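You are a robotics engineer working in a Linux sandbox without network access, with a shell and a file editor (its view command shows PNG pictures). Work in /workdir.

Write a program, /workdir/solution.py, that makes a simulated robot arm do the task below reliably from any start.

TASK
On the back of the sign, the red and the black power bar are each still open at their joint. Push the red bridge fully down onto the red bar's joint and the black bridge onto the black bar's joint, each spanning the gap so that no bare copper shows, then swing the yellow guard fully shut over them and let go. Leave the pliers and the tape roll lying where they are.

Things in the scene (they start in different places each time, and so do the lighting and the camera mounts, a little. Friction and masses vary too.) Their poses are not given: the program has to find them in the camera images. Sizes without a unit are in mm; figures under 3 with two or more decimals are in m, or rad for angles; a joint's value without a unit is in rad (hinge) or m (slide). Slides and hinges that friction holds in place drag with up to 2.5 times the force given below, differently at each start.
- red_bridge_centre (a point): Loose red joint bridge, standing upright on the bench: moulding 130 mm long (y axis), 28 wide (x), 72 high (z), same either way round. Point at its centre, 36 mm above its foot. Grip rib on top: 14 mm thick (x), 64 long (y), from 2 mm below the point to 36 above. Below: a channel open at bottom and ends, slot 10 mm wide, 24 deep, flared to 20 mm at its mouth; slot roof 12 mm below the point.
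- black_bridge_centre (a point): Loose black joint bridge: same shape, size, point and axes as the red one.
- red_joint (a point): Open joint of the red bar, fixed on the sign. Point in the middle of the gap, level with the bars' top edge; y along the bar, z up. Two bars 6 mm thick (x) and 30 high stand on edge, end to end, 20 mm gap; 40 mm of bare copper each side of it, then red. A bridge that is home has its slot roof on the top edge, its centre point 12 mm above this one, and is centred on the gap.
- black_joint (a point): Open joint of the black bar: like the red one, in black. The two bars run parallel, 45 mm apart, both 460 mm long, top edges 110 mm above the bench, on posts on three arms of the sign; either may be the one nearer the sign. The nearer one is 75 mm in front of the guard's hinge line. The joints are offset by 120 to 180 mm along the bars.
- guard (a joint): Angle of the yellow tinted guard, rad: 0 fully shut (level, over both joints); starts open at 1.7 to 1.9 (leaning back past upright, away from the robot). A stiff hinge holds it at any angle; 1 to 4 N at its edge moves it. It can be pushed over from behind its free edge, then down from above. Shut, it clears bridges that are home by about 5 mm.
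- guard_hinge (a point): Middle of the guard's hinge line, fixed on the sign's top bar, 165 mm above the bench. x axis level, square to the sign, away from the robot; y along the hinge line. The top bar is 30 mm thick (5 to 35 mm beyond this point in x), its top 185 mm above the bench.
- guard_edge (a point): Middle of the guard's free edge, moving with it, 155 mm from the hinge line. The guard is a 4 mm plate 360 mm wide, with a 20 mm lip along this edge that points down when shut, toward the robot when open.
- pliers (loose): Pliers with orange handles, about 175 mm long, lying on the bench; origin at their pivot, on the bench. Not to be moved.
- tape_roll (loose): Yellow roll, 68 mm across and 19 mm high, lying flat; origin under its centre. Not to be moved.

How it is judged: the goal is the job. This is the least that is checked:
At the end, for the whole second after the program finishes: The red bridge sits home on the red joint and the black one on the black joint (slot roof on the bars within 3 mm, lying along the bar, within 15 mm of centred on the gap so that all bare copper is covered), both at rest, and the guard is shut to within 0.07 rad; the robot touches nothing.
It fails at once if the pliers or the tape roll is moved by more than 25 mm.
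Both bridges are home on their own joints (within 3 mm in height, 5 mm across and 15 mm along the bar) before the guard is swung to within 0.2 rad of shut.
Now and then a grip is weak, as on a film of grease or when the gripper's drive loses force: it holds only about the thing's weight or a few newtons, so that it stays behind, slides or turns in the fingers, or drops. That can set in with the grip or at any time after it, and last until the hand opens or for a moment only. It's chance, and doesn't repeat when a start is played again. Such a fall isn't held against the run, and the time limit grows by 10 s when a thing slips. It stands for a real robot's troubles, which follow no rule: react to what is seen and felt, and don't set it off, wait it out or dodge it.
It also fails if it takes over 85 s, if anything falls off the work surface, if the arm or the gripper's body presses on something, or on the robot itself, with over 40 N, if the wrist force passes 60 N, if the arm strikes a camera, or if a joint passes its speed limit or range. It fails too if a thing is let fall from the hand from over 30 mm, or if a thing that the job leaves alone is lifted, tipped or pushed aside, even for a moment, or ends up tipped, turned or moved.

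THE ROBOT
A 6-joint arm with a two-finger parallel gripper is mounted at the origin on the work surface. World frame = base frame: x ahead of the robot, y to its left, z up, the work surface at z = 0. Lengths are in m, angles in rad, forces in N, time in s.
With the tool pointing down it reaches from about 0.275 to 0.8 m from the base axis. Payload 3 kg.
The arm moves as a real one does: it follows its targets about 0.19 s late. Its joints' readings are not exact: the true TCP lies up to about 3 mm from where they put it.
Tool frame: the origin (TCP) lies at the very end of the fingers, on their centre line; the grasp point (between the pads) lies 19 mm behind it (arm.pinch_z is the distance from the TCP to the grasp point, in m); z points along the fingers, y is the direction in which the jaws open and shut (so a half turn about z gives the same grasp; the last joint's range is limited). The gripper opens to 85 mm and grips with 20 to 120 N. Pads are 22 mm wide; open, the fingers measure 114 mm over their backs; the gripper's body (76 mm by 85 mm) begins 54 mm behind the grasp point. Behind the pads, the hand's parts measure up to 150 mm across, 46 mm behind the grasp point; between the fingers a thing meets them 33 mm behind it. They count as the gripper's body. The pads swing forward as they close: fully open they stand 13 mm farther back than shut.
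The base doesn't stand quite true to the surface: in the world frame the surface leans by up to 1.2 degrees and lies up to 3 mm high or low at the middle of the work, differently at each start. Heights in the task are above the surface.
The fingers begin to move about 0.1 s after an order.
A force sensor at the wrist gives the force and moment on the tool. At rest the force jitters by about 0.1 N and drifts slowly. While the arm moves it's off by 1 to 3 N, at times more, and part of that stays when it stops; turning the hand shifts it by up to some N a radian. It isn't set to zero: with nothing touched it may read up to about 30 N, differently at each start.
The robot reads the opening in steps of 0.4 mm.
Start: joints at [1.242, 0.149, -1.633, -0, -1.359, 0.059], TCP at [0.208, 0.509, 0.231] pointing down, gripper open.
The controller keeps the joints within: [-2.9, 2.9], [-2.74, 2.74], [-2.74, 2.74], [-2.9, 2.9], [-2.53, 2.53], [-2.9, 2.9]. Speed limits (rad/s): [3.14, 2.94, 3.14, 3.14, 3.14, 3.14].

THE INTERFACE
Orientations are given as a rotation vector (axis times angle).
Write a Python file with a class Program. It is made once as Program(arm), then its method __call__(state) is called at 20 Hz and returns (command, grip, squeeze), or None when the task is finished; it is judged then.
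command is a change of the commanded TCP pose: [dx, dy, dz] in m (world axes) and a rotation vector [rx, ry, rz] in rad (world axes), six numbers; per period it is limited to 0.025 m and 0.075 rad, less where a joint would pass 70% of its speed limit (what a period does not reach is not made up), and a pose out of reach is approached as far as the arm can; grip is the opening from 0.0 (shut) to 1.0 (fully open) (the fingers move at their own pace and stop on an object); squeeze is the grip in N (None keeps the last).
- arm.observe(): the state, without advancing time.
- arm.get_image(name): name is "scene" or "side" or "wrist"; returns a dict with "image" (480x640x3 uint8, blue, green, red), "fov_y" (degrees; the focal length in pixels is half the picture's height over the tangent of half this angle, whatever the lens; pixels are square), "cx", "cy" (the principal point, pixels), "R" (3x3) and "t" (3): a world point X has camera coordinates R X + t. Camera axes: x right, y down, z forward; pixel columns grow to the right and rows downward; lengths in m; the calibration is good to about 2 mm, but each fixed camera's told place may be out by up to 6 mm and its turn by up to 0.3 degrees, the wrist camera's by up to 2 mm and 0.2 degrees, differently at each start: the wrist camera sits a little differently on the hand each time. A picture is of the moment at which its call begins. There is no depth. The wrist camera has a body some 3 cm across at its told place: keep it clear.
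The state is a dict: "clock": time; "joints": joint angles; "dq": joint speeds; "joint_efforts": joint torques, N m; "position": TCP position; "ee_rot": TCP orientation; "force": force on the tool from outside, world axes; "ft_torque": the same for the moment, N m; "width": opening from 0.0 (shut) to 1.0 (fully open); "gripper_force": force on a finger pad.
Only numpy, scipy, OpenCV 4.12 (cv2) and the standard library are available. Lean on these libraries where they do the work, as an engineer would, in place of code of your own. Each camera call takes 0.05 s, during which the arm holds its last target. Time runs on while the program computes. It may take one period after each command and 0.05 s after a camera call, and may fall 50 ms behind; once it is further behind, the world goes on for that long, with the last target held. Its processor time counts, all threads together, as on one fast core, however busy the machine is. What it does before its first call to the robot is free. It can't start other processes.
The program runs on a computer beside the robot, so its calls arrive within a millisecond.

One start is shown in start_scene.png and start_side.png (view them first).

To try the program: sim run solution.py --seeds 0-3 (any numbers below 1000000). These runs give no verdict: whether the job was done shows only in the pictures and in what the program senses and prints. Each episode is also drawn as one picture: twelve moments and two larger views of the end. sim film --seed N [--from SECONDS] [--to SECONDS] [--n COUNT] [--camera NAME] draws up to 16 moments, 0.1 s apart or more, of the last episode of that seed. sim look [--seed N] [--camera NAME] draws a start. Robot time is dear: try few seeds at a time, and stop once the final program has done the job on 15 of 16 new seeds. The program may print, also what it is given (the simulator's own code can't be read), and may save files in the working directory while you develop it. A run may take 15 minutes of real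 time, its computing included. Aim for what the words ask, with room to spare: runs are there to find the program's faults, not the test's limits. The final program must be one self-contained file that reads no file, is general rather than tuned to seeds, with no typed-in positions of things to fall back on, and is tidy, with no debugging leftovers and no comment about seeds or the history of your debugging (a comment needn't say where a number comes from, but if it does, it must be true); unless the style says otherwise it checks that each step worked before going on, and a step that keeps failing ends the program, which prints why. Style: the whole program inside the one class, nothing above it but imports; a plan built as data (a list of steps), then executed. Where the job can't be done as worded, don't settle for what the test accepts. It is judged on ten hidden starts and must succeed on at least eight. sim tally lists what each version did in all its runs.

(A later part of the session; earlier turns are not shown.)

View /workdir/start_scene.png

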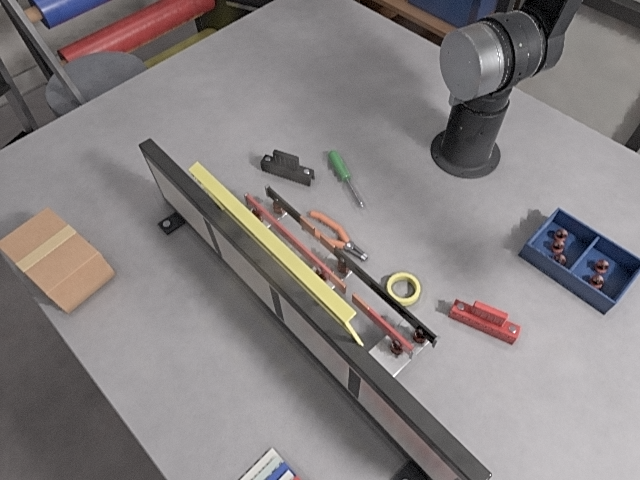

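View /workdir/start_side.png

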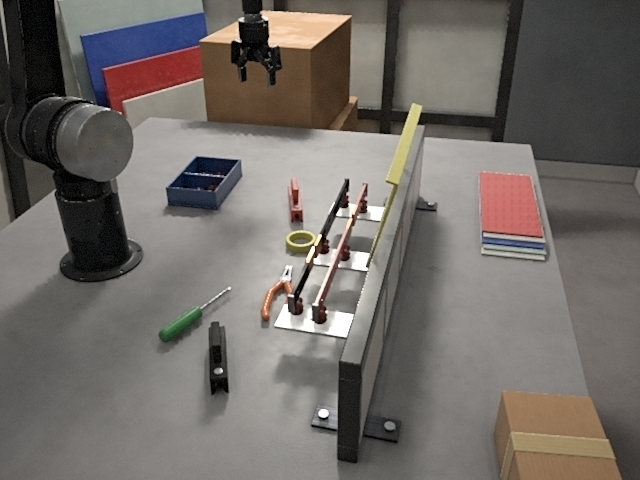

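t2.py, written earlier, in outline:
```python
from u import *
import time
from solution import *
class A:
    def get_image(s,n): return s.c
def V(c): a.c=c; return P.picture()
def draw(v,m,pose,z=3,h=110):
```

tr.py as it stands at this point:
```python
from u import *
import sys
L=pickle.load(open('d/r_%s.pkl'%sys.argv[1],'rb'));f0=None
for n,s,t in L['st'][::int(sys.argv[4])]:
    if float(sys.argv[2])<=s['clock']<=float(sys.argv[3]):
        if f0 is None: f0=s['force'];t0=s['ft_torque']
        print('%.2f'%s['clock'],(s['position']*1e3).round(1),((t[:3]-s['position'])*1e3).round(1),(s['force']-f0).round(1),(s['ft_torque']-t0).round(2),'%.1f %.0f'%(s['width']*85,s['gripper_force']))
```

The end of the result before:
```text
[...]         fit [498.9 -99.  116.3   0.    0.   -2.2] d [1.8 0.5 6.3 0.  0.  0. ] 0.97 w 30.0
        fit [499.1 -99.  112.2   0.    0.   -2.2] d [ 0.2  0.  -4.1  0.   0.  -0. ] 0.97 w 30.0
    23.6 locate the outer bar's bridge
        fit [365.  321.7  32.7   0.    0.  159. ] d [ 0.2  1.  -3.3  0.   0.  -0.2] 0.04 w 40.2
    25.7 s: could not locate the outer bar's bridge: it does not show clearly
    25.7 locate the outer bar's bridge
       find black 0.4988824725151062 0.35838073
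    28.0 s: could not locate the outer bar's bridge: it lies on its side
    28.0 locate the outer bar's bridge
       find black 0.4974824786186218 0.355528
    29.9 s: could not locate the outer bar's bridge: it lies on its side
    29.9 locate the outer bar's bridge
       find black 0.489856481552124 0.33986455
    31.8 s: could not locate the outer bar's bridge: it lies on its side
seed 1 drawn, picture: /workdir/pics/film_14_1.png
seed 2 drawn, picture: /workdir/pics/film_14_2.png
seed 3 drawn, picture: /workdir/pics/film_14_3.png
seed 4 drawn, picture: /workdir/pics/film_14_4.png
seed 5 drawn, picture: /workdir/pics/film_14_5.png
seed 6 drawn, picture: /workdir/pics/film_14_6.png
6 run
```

```bash
cd /workdir; python3 -c "
from t2 import *
G=lambda i:pickle.load(open('d/r_%d.pkl'%i,'rb'))
L=G(20971);M=G(99042)
g=lambda c,k:np.pad(cv2.cvtColor((P.colour_map(V(c),k)*255).astype('u1'),8),((0,188),(0,0),(0,0)))
cv2.imwrite('b.png',np.vstack([np.hstack([L['pics'][2]['image'],g(L['pics'][2],'copper'),L['pics'][3]['image']]),np.hstack([M['pics'][1]['image'],g(M['pics'][1],'black'),M['pics'][-1]['image']])]))
r=[]
for X in G(77226),G(84008),M:
  k=[f for f in X['fits'] if f[1][:4] in('pick','push')]
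  for f in (k[0],k[1],k[-1]):
    v=V(X['pics'][f[0]]);v['rows']=480;r.append(draw(v,P.held_model,f[4],3,170)[:,240:-260])
cv2.imwrite('a.png',np.hstack(r))
print(pp(P.frame()))
"; python3 tr.py 10690 7.5 15.5 3
```

View /workdir/a.png

View /workdir/b.png

```text
7.61 [381.7 320.2  58.7] [ -3.4  -4.6 -20.8] [0. 0. 0.] [0. 0. 0.] 40.2 0
7.76 [379.7 318.2  43.1] [-1.4 -2.7 -5.2] [ 0.2 -0.5 -0.6] [-0.   -0.01 -0.01] 40.2 0
7.91 [378.8 317.5  40. ] [-0.5 -1.9 -2.1] [ 0.7 -0.3  0.1] [-0.   -0.02 -0.01] 40.2 0
8.06 [378.5 317.1  39.4] [-0.2 -1.6 -1.4] [ 1.  -0.4  0.1] [-0.   -0.   -0.01] 40.2 0
8.21 [378.2 316.8  39. ] [ 0.1 -1.3 -1.1] [ 0.5 -0.6 -0.4] [-0.   -0.01 -0.  ] 19.1 0
8.36 [378.2 316.8  39. ] [ 0.1 -1.3 -1.1] [0.1 0.  9.4] [ 0.12 -0.01 -0.01] 13.3 61
8.51 [378.1 316.8  39. ] [ 0.2 -1.2  9.7] [ 0.8 -0.5  0.6] [ 0.05 -0.05 -0.  ] 13.7 30
8.66 [377.2 315.8  39.7] [ 1.1 -0.3 16.2] [ 1.2  0.7 -1. ] [ 0.07 -0.11 -0.  ] 14.0 5
8.81 [374.7 313.5  47.9] [3.6 2.  8. ] [ 0.5 -0.9 -0.2] [ 0.02 -0.06 -0.01] 14.0 4
8.96 [376.3 315.1  53.8] [2.  0.4 2.1] [ 1.3 -0.5 -0.6] [-0.03  0.03 -0.01] 13.7 5
9.23 [377.4 316.1  55.8] [ 0.9 -0.6 -0.7] [ 0.4 -0.5 -0.8] [-0.03  0.05 -0.  ] 13.7 5
9.38 [377.6 316.2  56. ] [ 0.7 -0.7 -2.1] [-0.1 -0.1 -0.7] [ 0.03  0.07 -0.  ] 13.7 5
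9.53 [378.1 315.7  56. ] [ 0.2 -0.1 -3.3] [ 0.3 -0.   0. ] [0.05 0.02 0.  ] 13.7 5
9.68 [378.2 315.5  56. ] [ 0.1  0.  -4.5] [ 0.1 -0.2 -0. ] [0.04 0.05 0.  ] 13.7 5
9.83 [379.4 316.7  56. ] [-1.1 -1.1 -5.6] [ 0.3 -0.8  0.4] [-0.06  0.05 -0.01] 13.7 5
9.98 [379.6 316.8  54. ] [-1.3 -1.3 -4.8] [ 0.4 -0.9 -0.1] [-0.03  0.04 -0.01] 13.7 5
10.13 [379.6 316.8  52. ] [-1.3 -1.3 -4. ] [ 0.2 -0.4  0.6] [-0.03  0.04 -0.01] 13.7 6
10.28 [379.8 317.   50.7] [-1.4 -1.4 -3.8] [ 0.2 -1.2  0.7] [-0.06  0.08  0.  ] 13.7 6
10.43 [380.  317.2  49.5] [-1.7 -1.6 -3.9] [-0.1 -0.4  0.2] [-0.01  0.02 -0.  ] 13.7 5
10.58 [379.2 316.4  47.5] [-0.9 -0.9 -3. ] [1.4 0.  0.2] [ 0.07 -0.14 -0.01] 13.7 5
10.73 [378.8 316.   45.9] [-0.4 -0.5 -2.6] [ 1.6 -0.  -0. ] [ 0.06 -0.14 -0.  ] 13.7 5
10.88 [378.6 315.9  44.6] [-0.3 -0.3 -2.5] [ 1.3 -0.   0.3] [ 0.07 -0.14 -0.  ] 13.7 5
11.03 [378.5 315.8  43.3] [-0.2 -0.2 -1.6] [ 1.1 -0.   0.5] [ 0.07 -0.14  0.  ] 13.7 5
11.18 [378.3 315.5  42.3] [ 0.1  0.  -0.6] [ 1.   0.1 -0.1] [ 0.   -0.01 -0.  ] 26.9 0
11.33 [378.3 315.6  42.1] [-0. -0.  3.] [ 0.8 -0.3 -0.1] [-0.   -0.   -0.01] 35.1 0
11.48 [378.4 315.6  42.2] [-0.  -0.1 33.8] [ 0.6 -0.4 -0.1] [-0.   -0.01 -0.01] 35.1 0
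11.63 [374.1 311.5  52.5] [ 4.2  4.  52.7] [ 0.6 -1.7 -1.4] [-0.03  0.02  0.  ] 35.1 0
11.78 [375.3 312.7  83.6] [ 3.   2.8 24.3] [-0.4 -0.3 -0.4] [ 0.01 -0.03 -0.  ] 35.1 0
11.93 [376.8 314.2 101. ] [1.5 1.3 7. ] [2.  0.1 0.4] [-0.01 -0.01 -0.01] 35.1 0
12.08 [377.4 314.7 105.2] [0.9 0.8 2.7] [ 0.6 -0.3 -0.3] [ 0.   -0.01  0.  ] 35.1 0
12.23 [377.8 315.1 106.8] [ 2.5 -9.   5.3] [ 0.6 -0.6 -0. ] [-0.   -0.01 -0.  ] 35.1 0
12.38 [379.6 313.  110.4] [  7.1 -37.5  14.9] [ 0.1  1.3 -1.2] [ 0.05  0.02 -0.  ] 39.8 0
12.53 [385.9 293.7 121.9] [  3.5 -30.9   9. ] [ 0.9 -1.6  0.7] [-0.   -0.01 -0.01] 40.2 0
12.68 [389.7 271.2 130.9] [-0.3 -8.5  0. ] [ 1.3 -0.   0.6] [-0.07 -0.02 -0.01] 40.2 0
12.83 [390.5 264.4 132.4] [-1.1 -1.7 -1.5] [ 0.6 -0.6 -0.2] [-0.01 -0.   -0.  ] 40.2 0
12.98 [389.9 263.4 131.7] [-0.8  1.1 -1.6] [ 1.1 -0.1 -0.3] [-0.   -0.   -0.01] 40.2 0
13.18 [389.6 263.2 131.5] [-3.9 17.6 -8.4] [ 0.8 -0.2 -0.2] [-0.   -0.01 -0.01] 40.2 0
13.33 [386.4 267.5 128.4] [ -5.7  37.7 -18.8] [-0.1 -2.1  1.6] [-0.07 -0.   -0.01] 40.2 0
13.48 [383.  289.9 117.1] [ -4.2  25.  -31. ] [ 2.1 -0.2  0.1] [ 0.01 -0.01 -0.  ] 40.2 0
13.63 [380.  308.8  98.6] [ -1.2   6.1 -42.1] [-0.1 -0.9 -0.9] [ 0.01  0.03 -0.01] 40.2 0
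13.78 [382.1 317.7  75.6] [ -3.3  -2.8 -35.9] [ 0.7 -1.2  2.2] [ 0.03 -0.02 -0.01] 40.2 0
13.93 [381.2 317.9  52. ] [ -2.4  -3.  -13.8] [-0.  -0.1 -0.5] [ 0.   -0.01 -0.  ] 40.2 0
14.08 [379.5 316.3  41.4] [-0.7 -1.5 -3.2] [-0.3 -0.  -0.2] [-0.01 -0.   -0.  ] 40.2 0
14.23 [379.4 316.2  40. ] [-0.6 -1.3 -1.9] [ 0.9 -0.2 -0.1] [ 0.   -0.01 -0.  ] 40.2 0
14.38 [379.1 315.9  39.6] [-0.3 -1.1 -1.4] [ 0.9 -0.1  0.1] [-0.   -0.01 -0.01] 40.2 0
14.53 [378.9 315.8  39.3] [-0.1 -0.9 -1.2] [ 0.7 -0.2 -0.2] [-0.01 -0.01 -0.01] 19.1 0
14.68 [379.  315.8  39.4] [-0.2 -0.9 -1.2] [-0.1 -0.1  9.3] [ 0.07  0.03 -0.01] 12.9 61
14.83 [379.  315.8  39.4] [-0.2 -0.9  9.5] [-0.3 -0.1  9.3] [ 0.05  0.03 -0.01] 12.9 61
14.98 [378.3 315.1  39.8] [ 0.5 -0.3 16.4] [ 0.9  0.2 -2.6] [ 0.03 -0.02 -0.01] 12.9 60
15.13 [375.3 312.3  47. ] [3.5 2.6 9.2] [ 0.8  0.3 -1.3] [-0.01 -0.01  0.  ] 12.9 60
15.28 [377.1 314.   53.4] [1.7 0.9 2.8] [ 0.3 -0.4 -1.9] [ 0.01 -0.03 -0.  ] 12.9 60
15.43 [378.  314.9  55.4] [0.8 0.  3.8] [ 0.9 -0.4 -2. ] [-0.01 -0.03  0.  ] 12.9 60
Traceback (most recent call last):
  File "<string>", line 4, in <module>
    L=G(20971);M=G(99042)
  File "<string>", line 3, in <lambda>
    G=lambda i:pickle.load(open('d/r_%d.pkl'%i,'rb'))
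                           ~~~~^^^^^^^^^^^^^^^^^^^^^
FileNotFoundError: [Errno 2] No such file or directory: 'd/r_20971.pkl'
```

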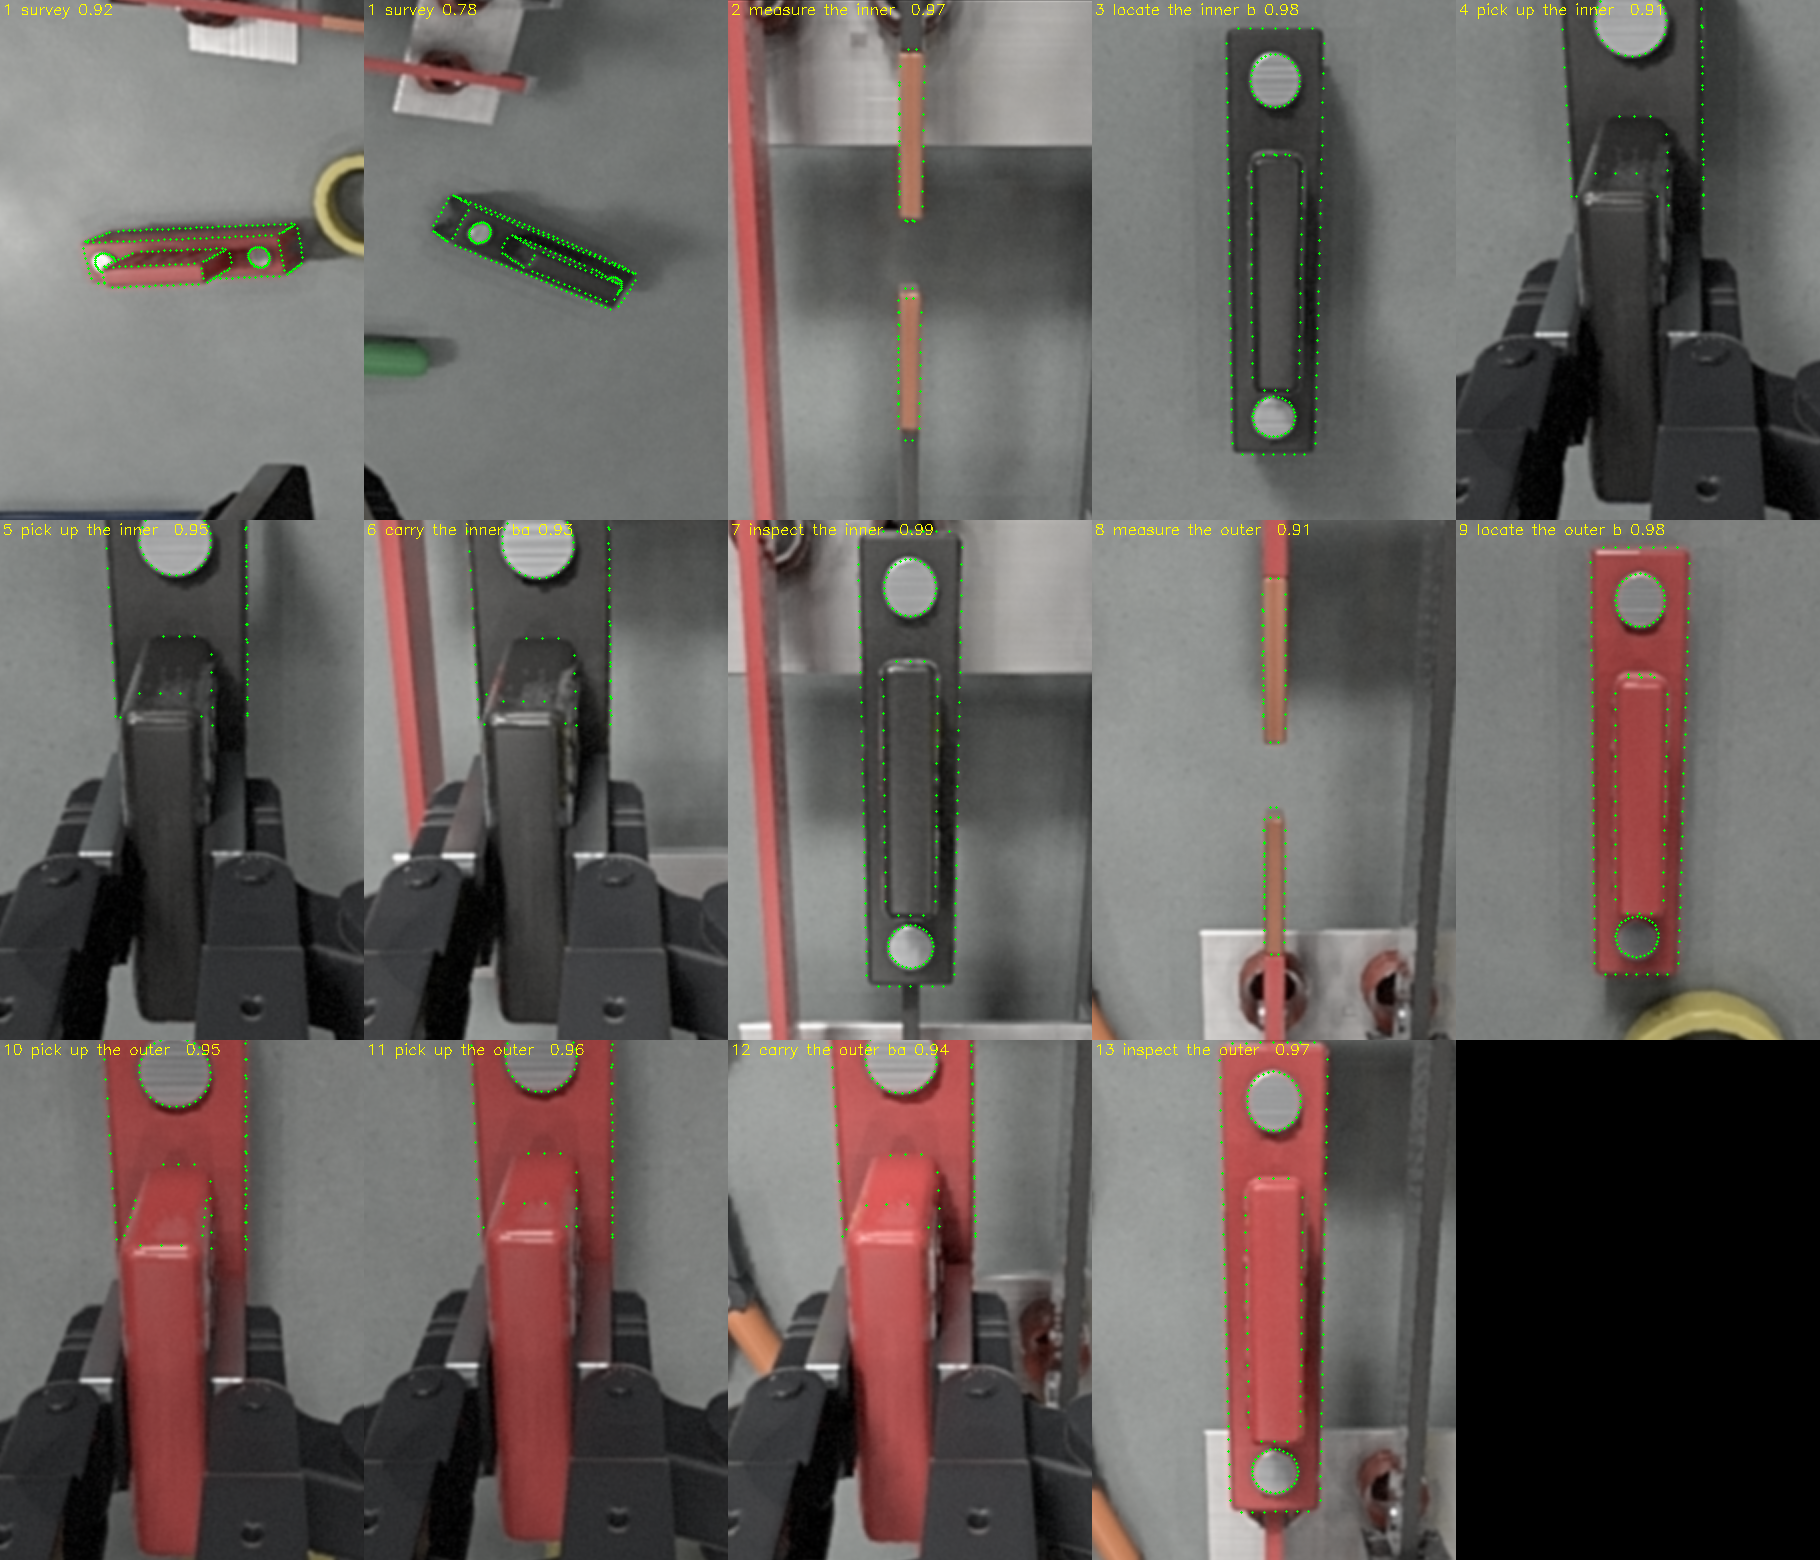

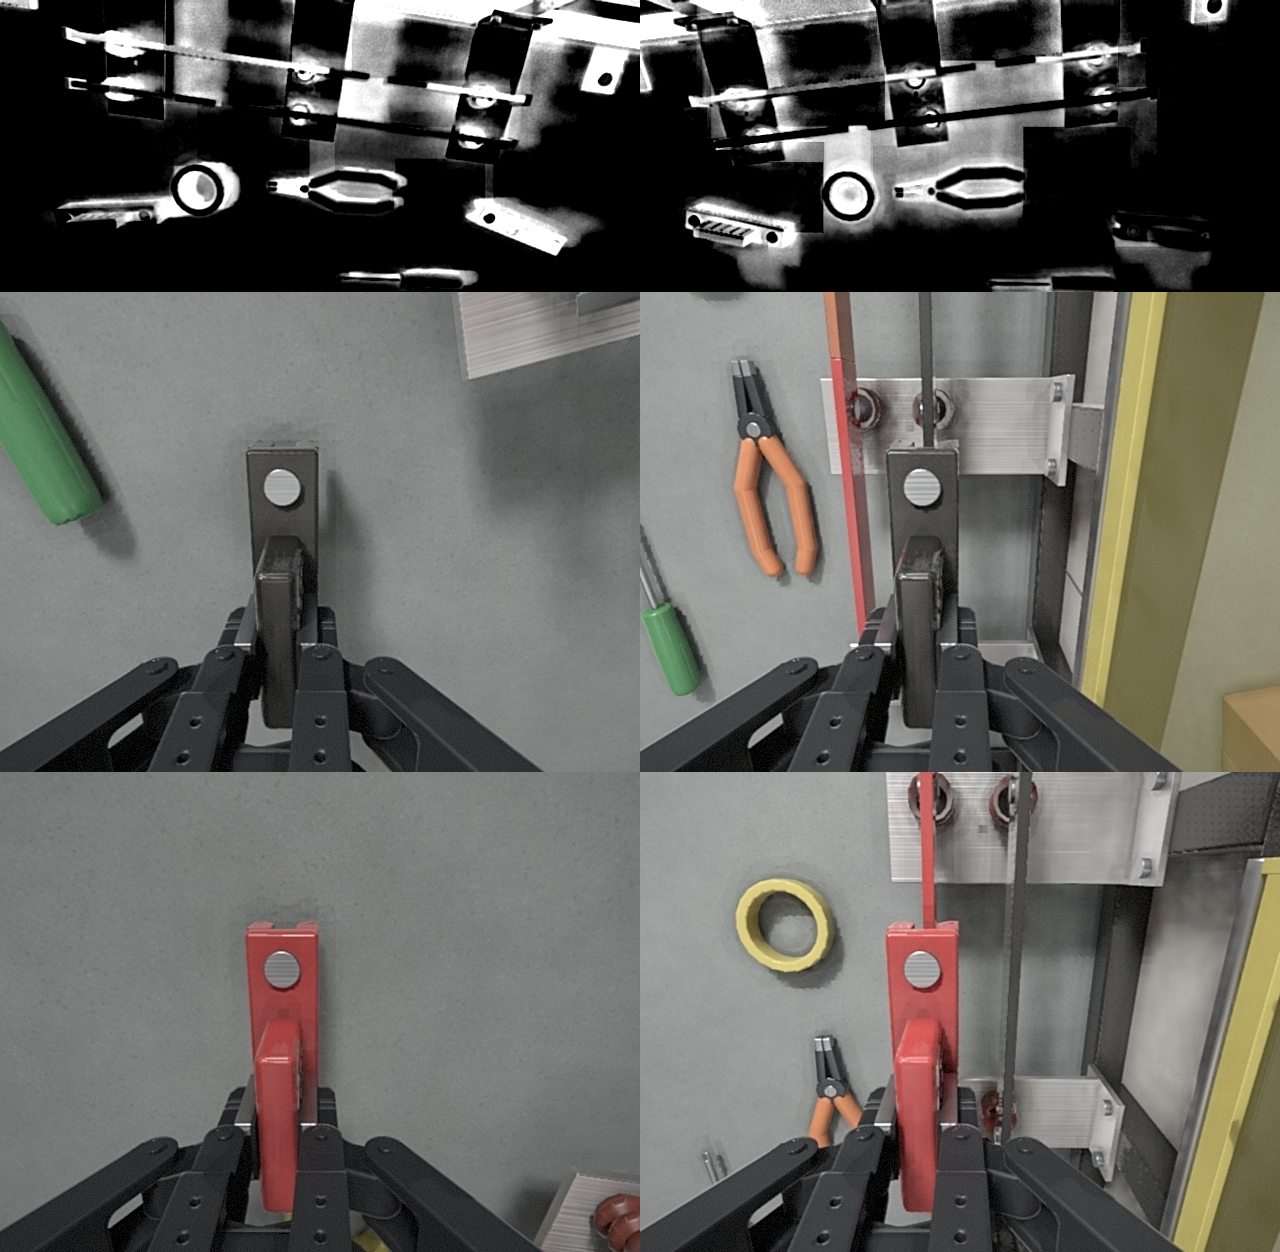

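```bash
cd /workdir; rm a.png b.png; python3 -c "
from t2 import *
G=lambda i:pickle.load(open('d/r_%d.pkl'%i,'rb'))
M=G(99042)
g=lambda c,k:np.pad(cv2.cvtColor((P.colour_map(V(c),k)*255).astype('u1'),8),((0,188),(0,0),(0,0)))
cv2.imwrite('b.png',np.vstack([np.hstack([M['pics'][1]['image'],g(M['pics'][1],'black'),M['pics'][-1]['image']])]))
r=[]
for X in G(77226),G(84008),M:
  k=[f for f in X['fits'] if f[1][:4] in('pick','push')]
  for f in (k[0],k[1],k[-1]):
    v=V(X['pics'][f[0]]);v['rows']=480;r.append(draw(v,P.held_model,f[4],3,170)[:,240:-260])
cv2.imwrite('a.png',np.hstack(r))
"; python3 tr.py 99042 8 10 3; sim film --seed 2 --from 2.3 --to 5 --n 6 --camera wrist
```

View /workdir/a.png

View /workdir/b.png

```text
8.07 [383.6 303.5  47.2] [-0.5 -0.7 -1.4] [0. 0. 0.] [0. 0. 0.] 12.9 63
8.22 [383.4 303.4  47. ] [-0.4 -0.5  5.9] [ -0.4  -0.5 -12.4] [-0.15 -0.15 -0.03] 12.9 61
8.37 [383.3 303.3  46.9] [-0.2 -0.4 16.8] [  0.3  -0.6 -18.1] [-0.2  -0.34 -0.02] 14.0 6
8.52 [379.8 300.1  52.2] [ 3.2  2.7 11.6] [ -0.4  -0.8 -18.5] [-0.29 -0.28 -0.03] 14.0 5
8.67 [381.2 301.4  60.3] [1.8 1.4 3.4] [ -0.5  -1.3 -18.1] [-0.25 -0.12 -0.02] 13.7 4
8.82 [382.4 302.5  62.9] [0.6 0.4 0.4] [ -0.8  -1.3 -18.6] [-0.27 -0.14 -0.03] 13.7 5
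9.07 [382.8 302.9  63.8] [ 0.2 -0.  -1.6] [ -0.4  -1.3 -18.7] [-0.28 -0.14 -0.01] 13.7 5
9.22 [382.8 302.9  63.8] [ 0.2 -0.1 -2.8] [ -0.5  -1.  -18.8] [-0.26 -0.17 -0.03] 13.7 5
9.38 [382.9 302.9  63.8] [ 0.2 -0.1 -4. ] [ -0.3  -1.1 -18.7] [-0.27 -0.16 -0.03] 13.7 5
9.53 [383.7 303.6  63.8] [-0.6 -0.8 -5.2] [ -0.7  -1.4 -18.5] [-0.33 -0.13 -0.02] 13.7 5
9.68 [384.4 304.3  62.8] [-1.4 -1.4 -5.5] [ -0.7  -0.9 -17.5] [-0.26 -0.1  -0.01] 13.7 6
9.82 [384.4 304.3  60.5] [-1.3 -1.4 -4.4] [ -0.9  -1.1 -17.3] [-0.24 -0.05 -0.02] 13.7 7
9.97 [384.5 304.4  59. ] [-1.5 -1.6 -4. ] [ -1.1  -0.8 -17.9] [-0.24 -0.04 -0.02] 13.7 6
picture: /workdir/pics/part_0_2.png
```

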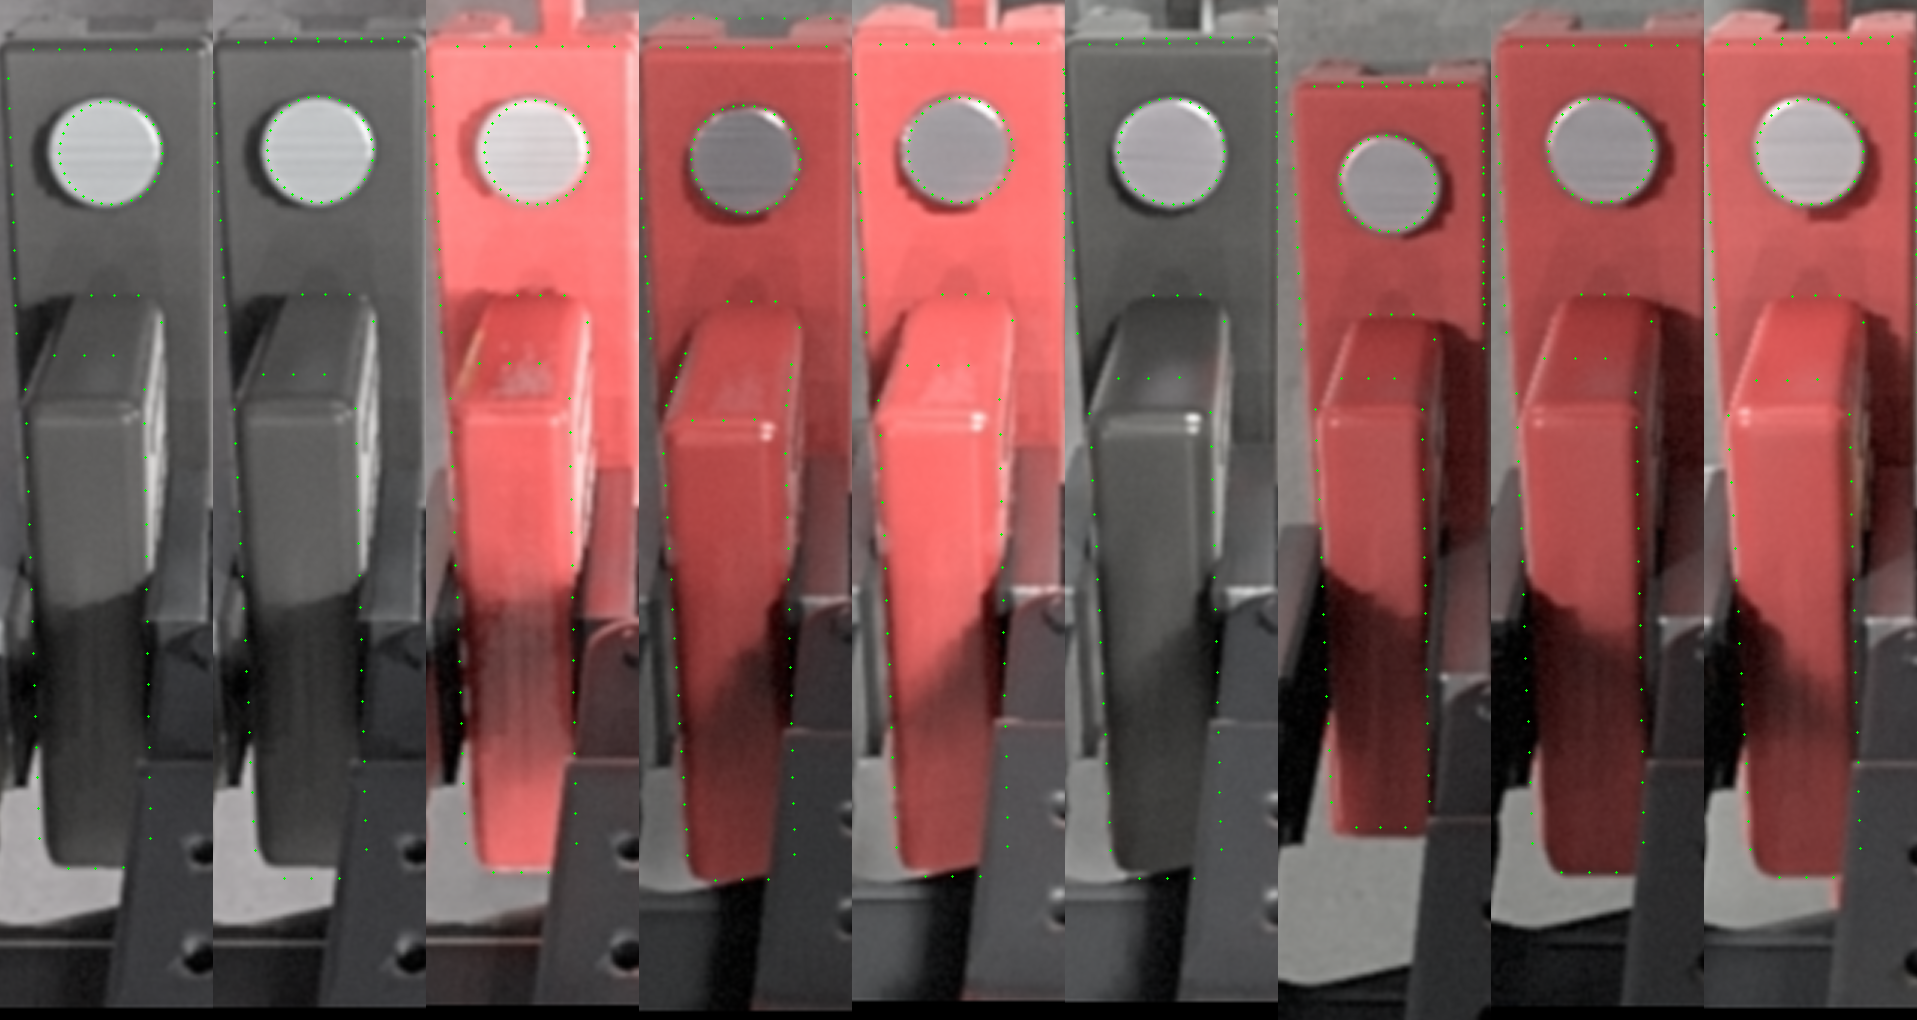

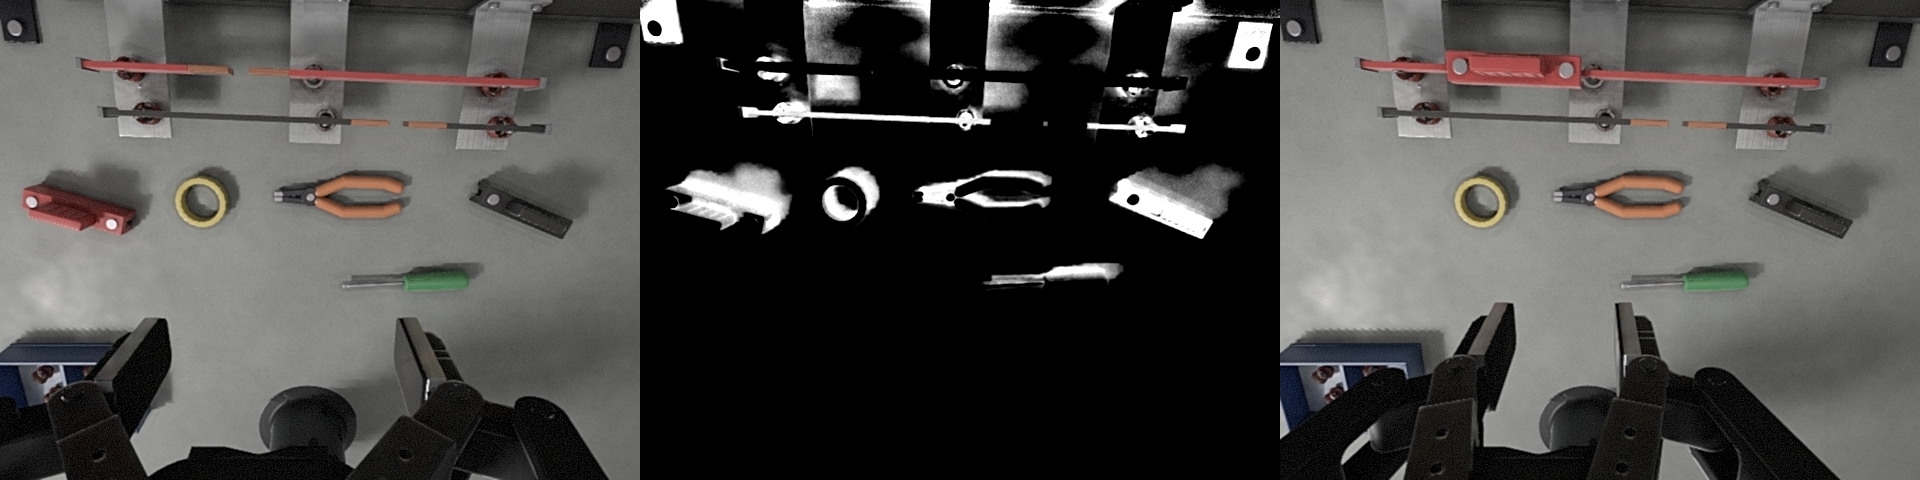

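View /workdir/pics/part_0_2.png

```bash
cd /workdir; cat solution.py | sed -n 1,75p; ls d
```

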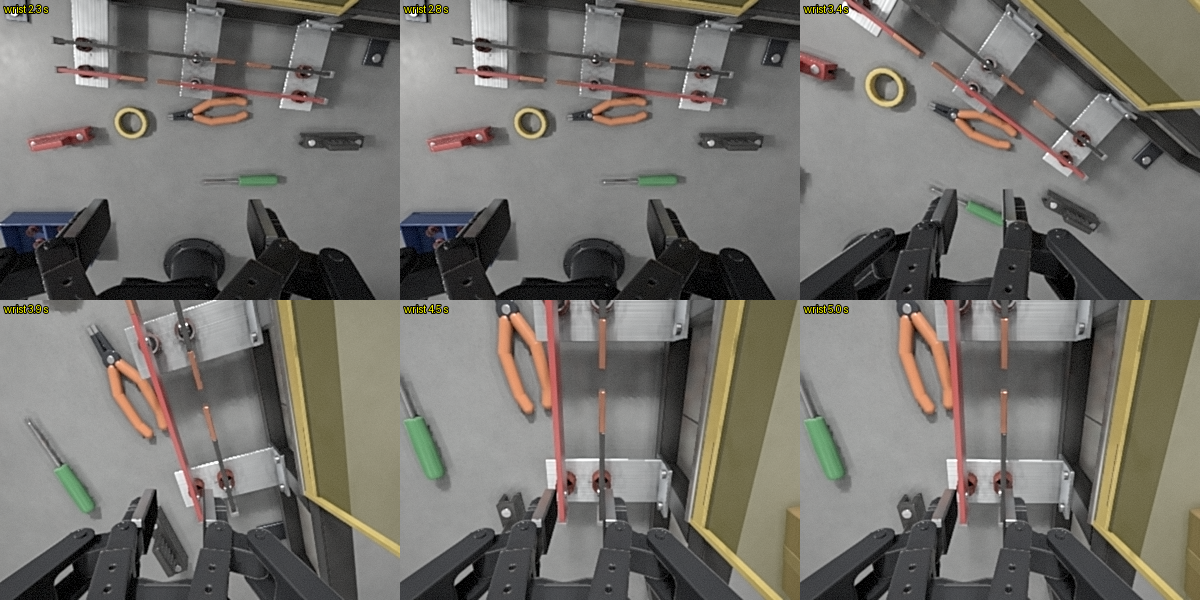

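```text
import itertools

import cv2
import numpy as np
from scipy import ndimage
from scipy.optimize import least_squares
from scipy.spatial.transform import Rotation


class Program:
    """Fits the red and the black bridge on their joints, then shuts the guard.

    Poses of things are 4x4 matrices. A hand pose is (x, y, z, yaw, tilt): yaw is the heading of
    the tool's x axis (the camera's side), tilt a turn about the jaws' axis away from straight down.
    Steps are generators that yield one arm command a period.
    """

    class StepFailed(Exception):
        """A step's check showed that it did not work."""

    PERIOD = 0.05

    # Shapes are boxes (low corner, high corner) in the thing's own frame.
    BRIDGE = np.array([[[-14, -65, -36], [14, 65, -2]], [[-6.5, -31, -2], [6.5, 31, 35.5]]]) / 1000
    COPPER = np.array([[[-3, -50, -30], [3, -10, 0]], [[-3, 10, -30], [3, 50, 0]]]) / 1000
    SCREW_HEADS = ((0, -0.051, 0), (0, 0.051, 0))
    SCREW_RADIUS = 0.007
    BAR_TOP = 0.110
    BAR_SPACING = 0.045
    BAR_LENGTH = 0.460
    HINGE_SETBACK = 0.075
    HINGE_HEIGHT = 0.165
    FINGER_ROW = 292  # the wrist picture shows the hand below this row
    CENTRE_HEIGHT = 0.036
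    HOME_RISE = 0.012
    GRIP_RISE = 0.005
    GUARD_LENGTH = 0.155
    FULL_OPENING = 0.085
    SQUEEZE = 60
    SURVEY = (0.43, 0.0, 0.39, 0.0, 0.0)
    TRIES = 4

    def __init__(self, arm):
        cv2.setNumThreads(1)
        self.arm = arm
        self.bridge_model = self.edge_model(self.BRIDGE, self.SCREW_HEADS)
        self.copper_model = self.edge_model(self.COPPER)
        points = self.bridge_model["points"]
        clear = (points[:, 1] > 0.025) | (points[:, 2] > 0.035)
        self.held_model = {"boxes": self.BRIDGE, "points": points[clear], "tangents": self.bridge_model["tangents"][clear]}
        self.state = arm.observe()
        self.target = np.r_[self.state["position"], self.heading(self.tool()[:3, 0]), 0]
        self.opening = self.FULL_OPENING
        self.camera_offset = self.apply(np.linalg.inv(self.tool()), self.picture()["eye"])
        self.colours, self.joints, self.bridges = {}, {}, {}
        self.run = self.execute(self.make_plan())

    def __call__(self, state):
        self.state = state
        command = next(self.run, None)
        if command is None:
            return None
        return command, self.opening / self.FULL_OPENING, self.SQUEEZE

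    # ---------------------------------------------------------------- plan

    def make_plan(self):
        plan = [dict(name="survey", action=self.survey, args=(), resume=0)]
        for bar in ("inner", "outer"):
            plan.append(dict(name=f"measure the {bar} joint", action=self.measure_joint, args=(bar,), resume=len(plan)))
            start = len(plan)
            for verb, action in (("locate", self.locate), ("pick up", self.pick), ("carry", self.carry), ("push home", self.push_home), ("inspect", self.inspect)):
                plan.append(dict(name=f"{verb} the {bar} bar's bridge", action=action, args=(bar,), resume=start))
        plan.append(dict(name="shut the guard", action=self.shut_guard, args=(), resume=len(plan)))
        return plan
r_10690.pkl
r_27194.pkl
r_77226.pkl
r_84008.pkl
r_89786.pkl
r_99042.pkl
start_77226.pkl
start_89786.pkl
v_10690.pkl
v_20971.pkl
v_77226.pkl
v_89786.pkl
```

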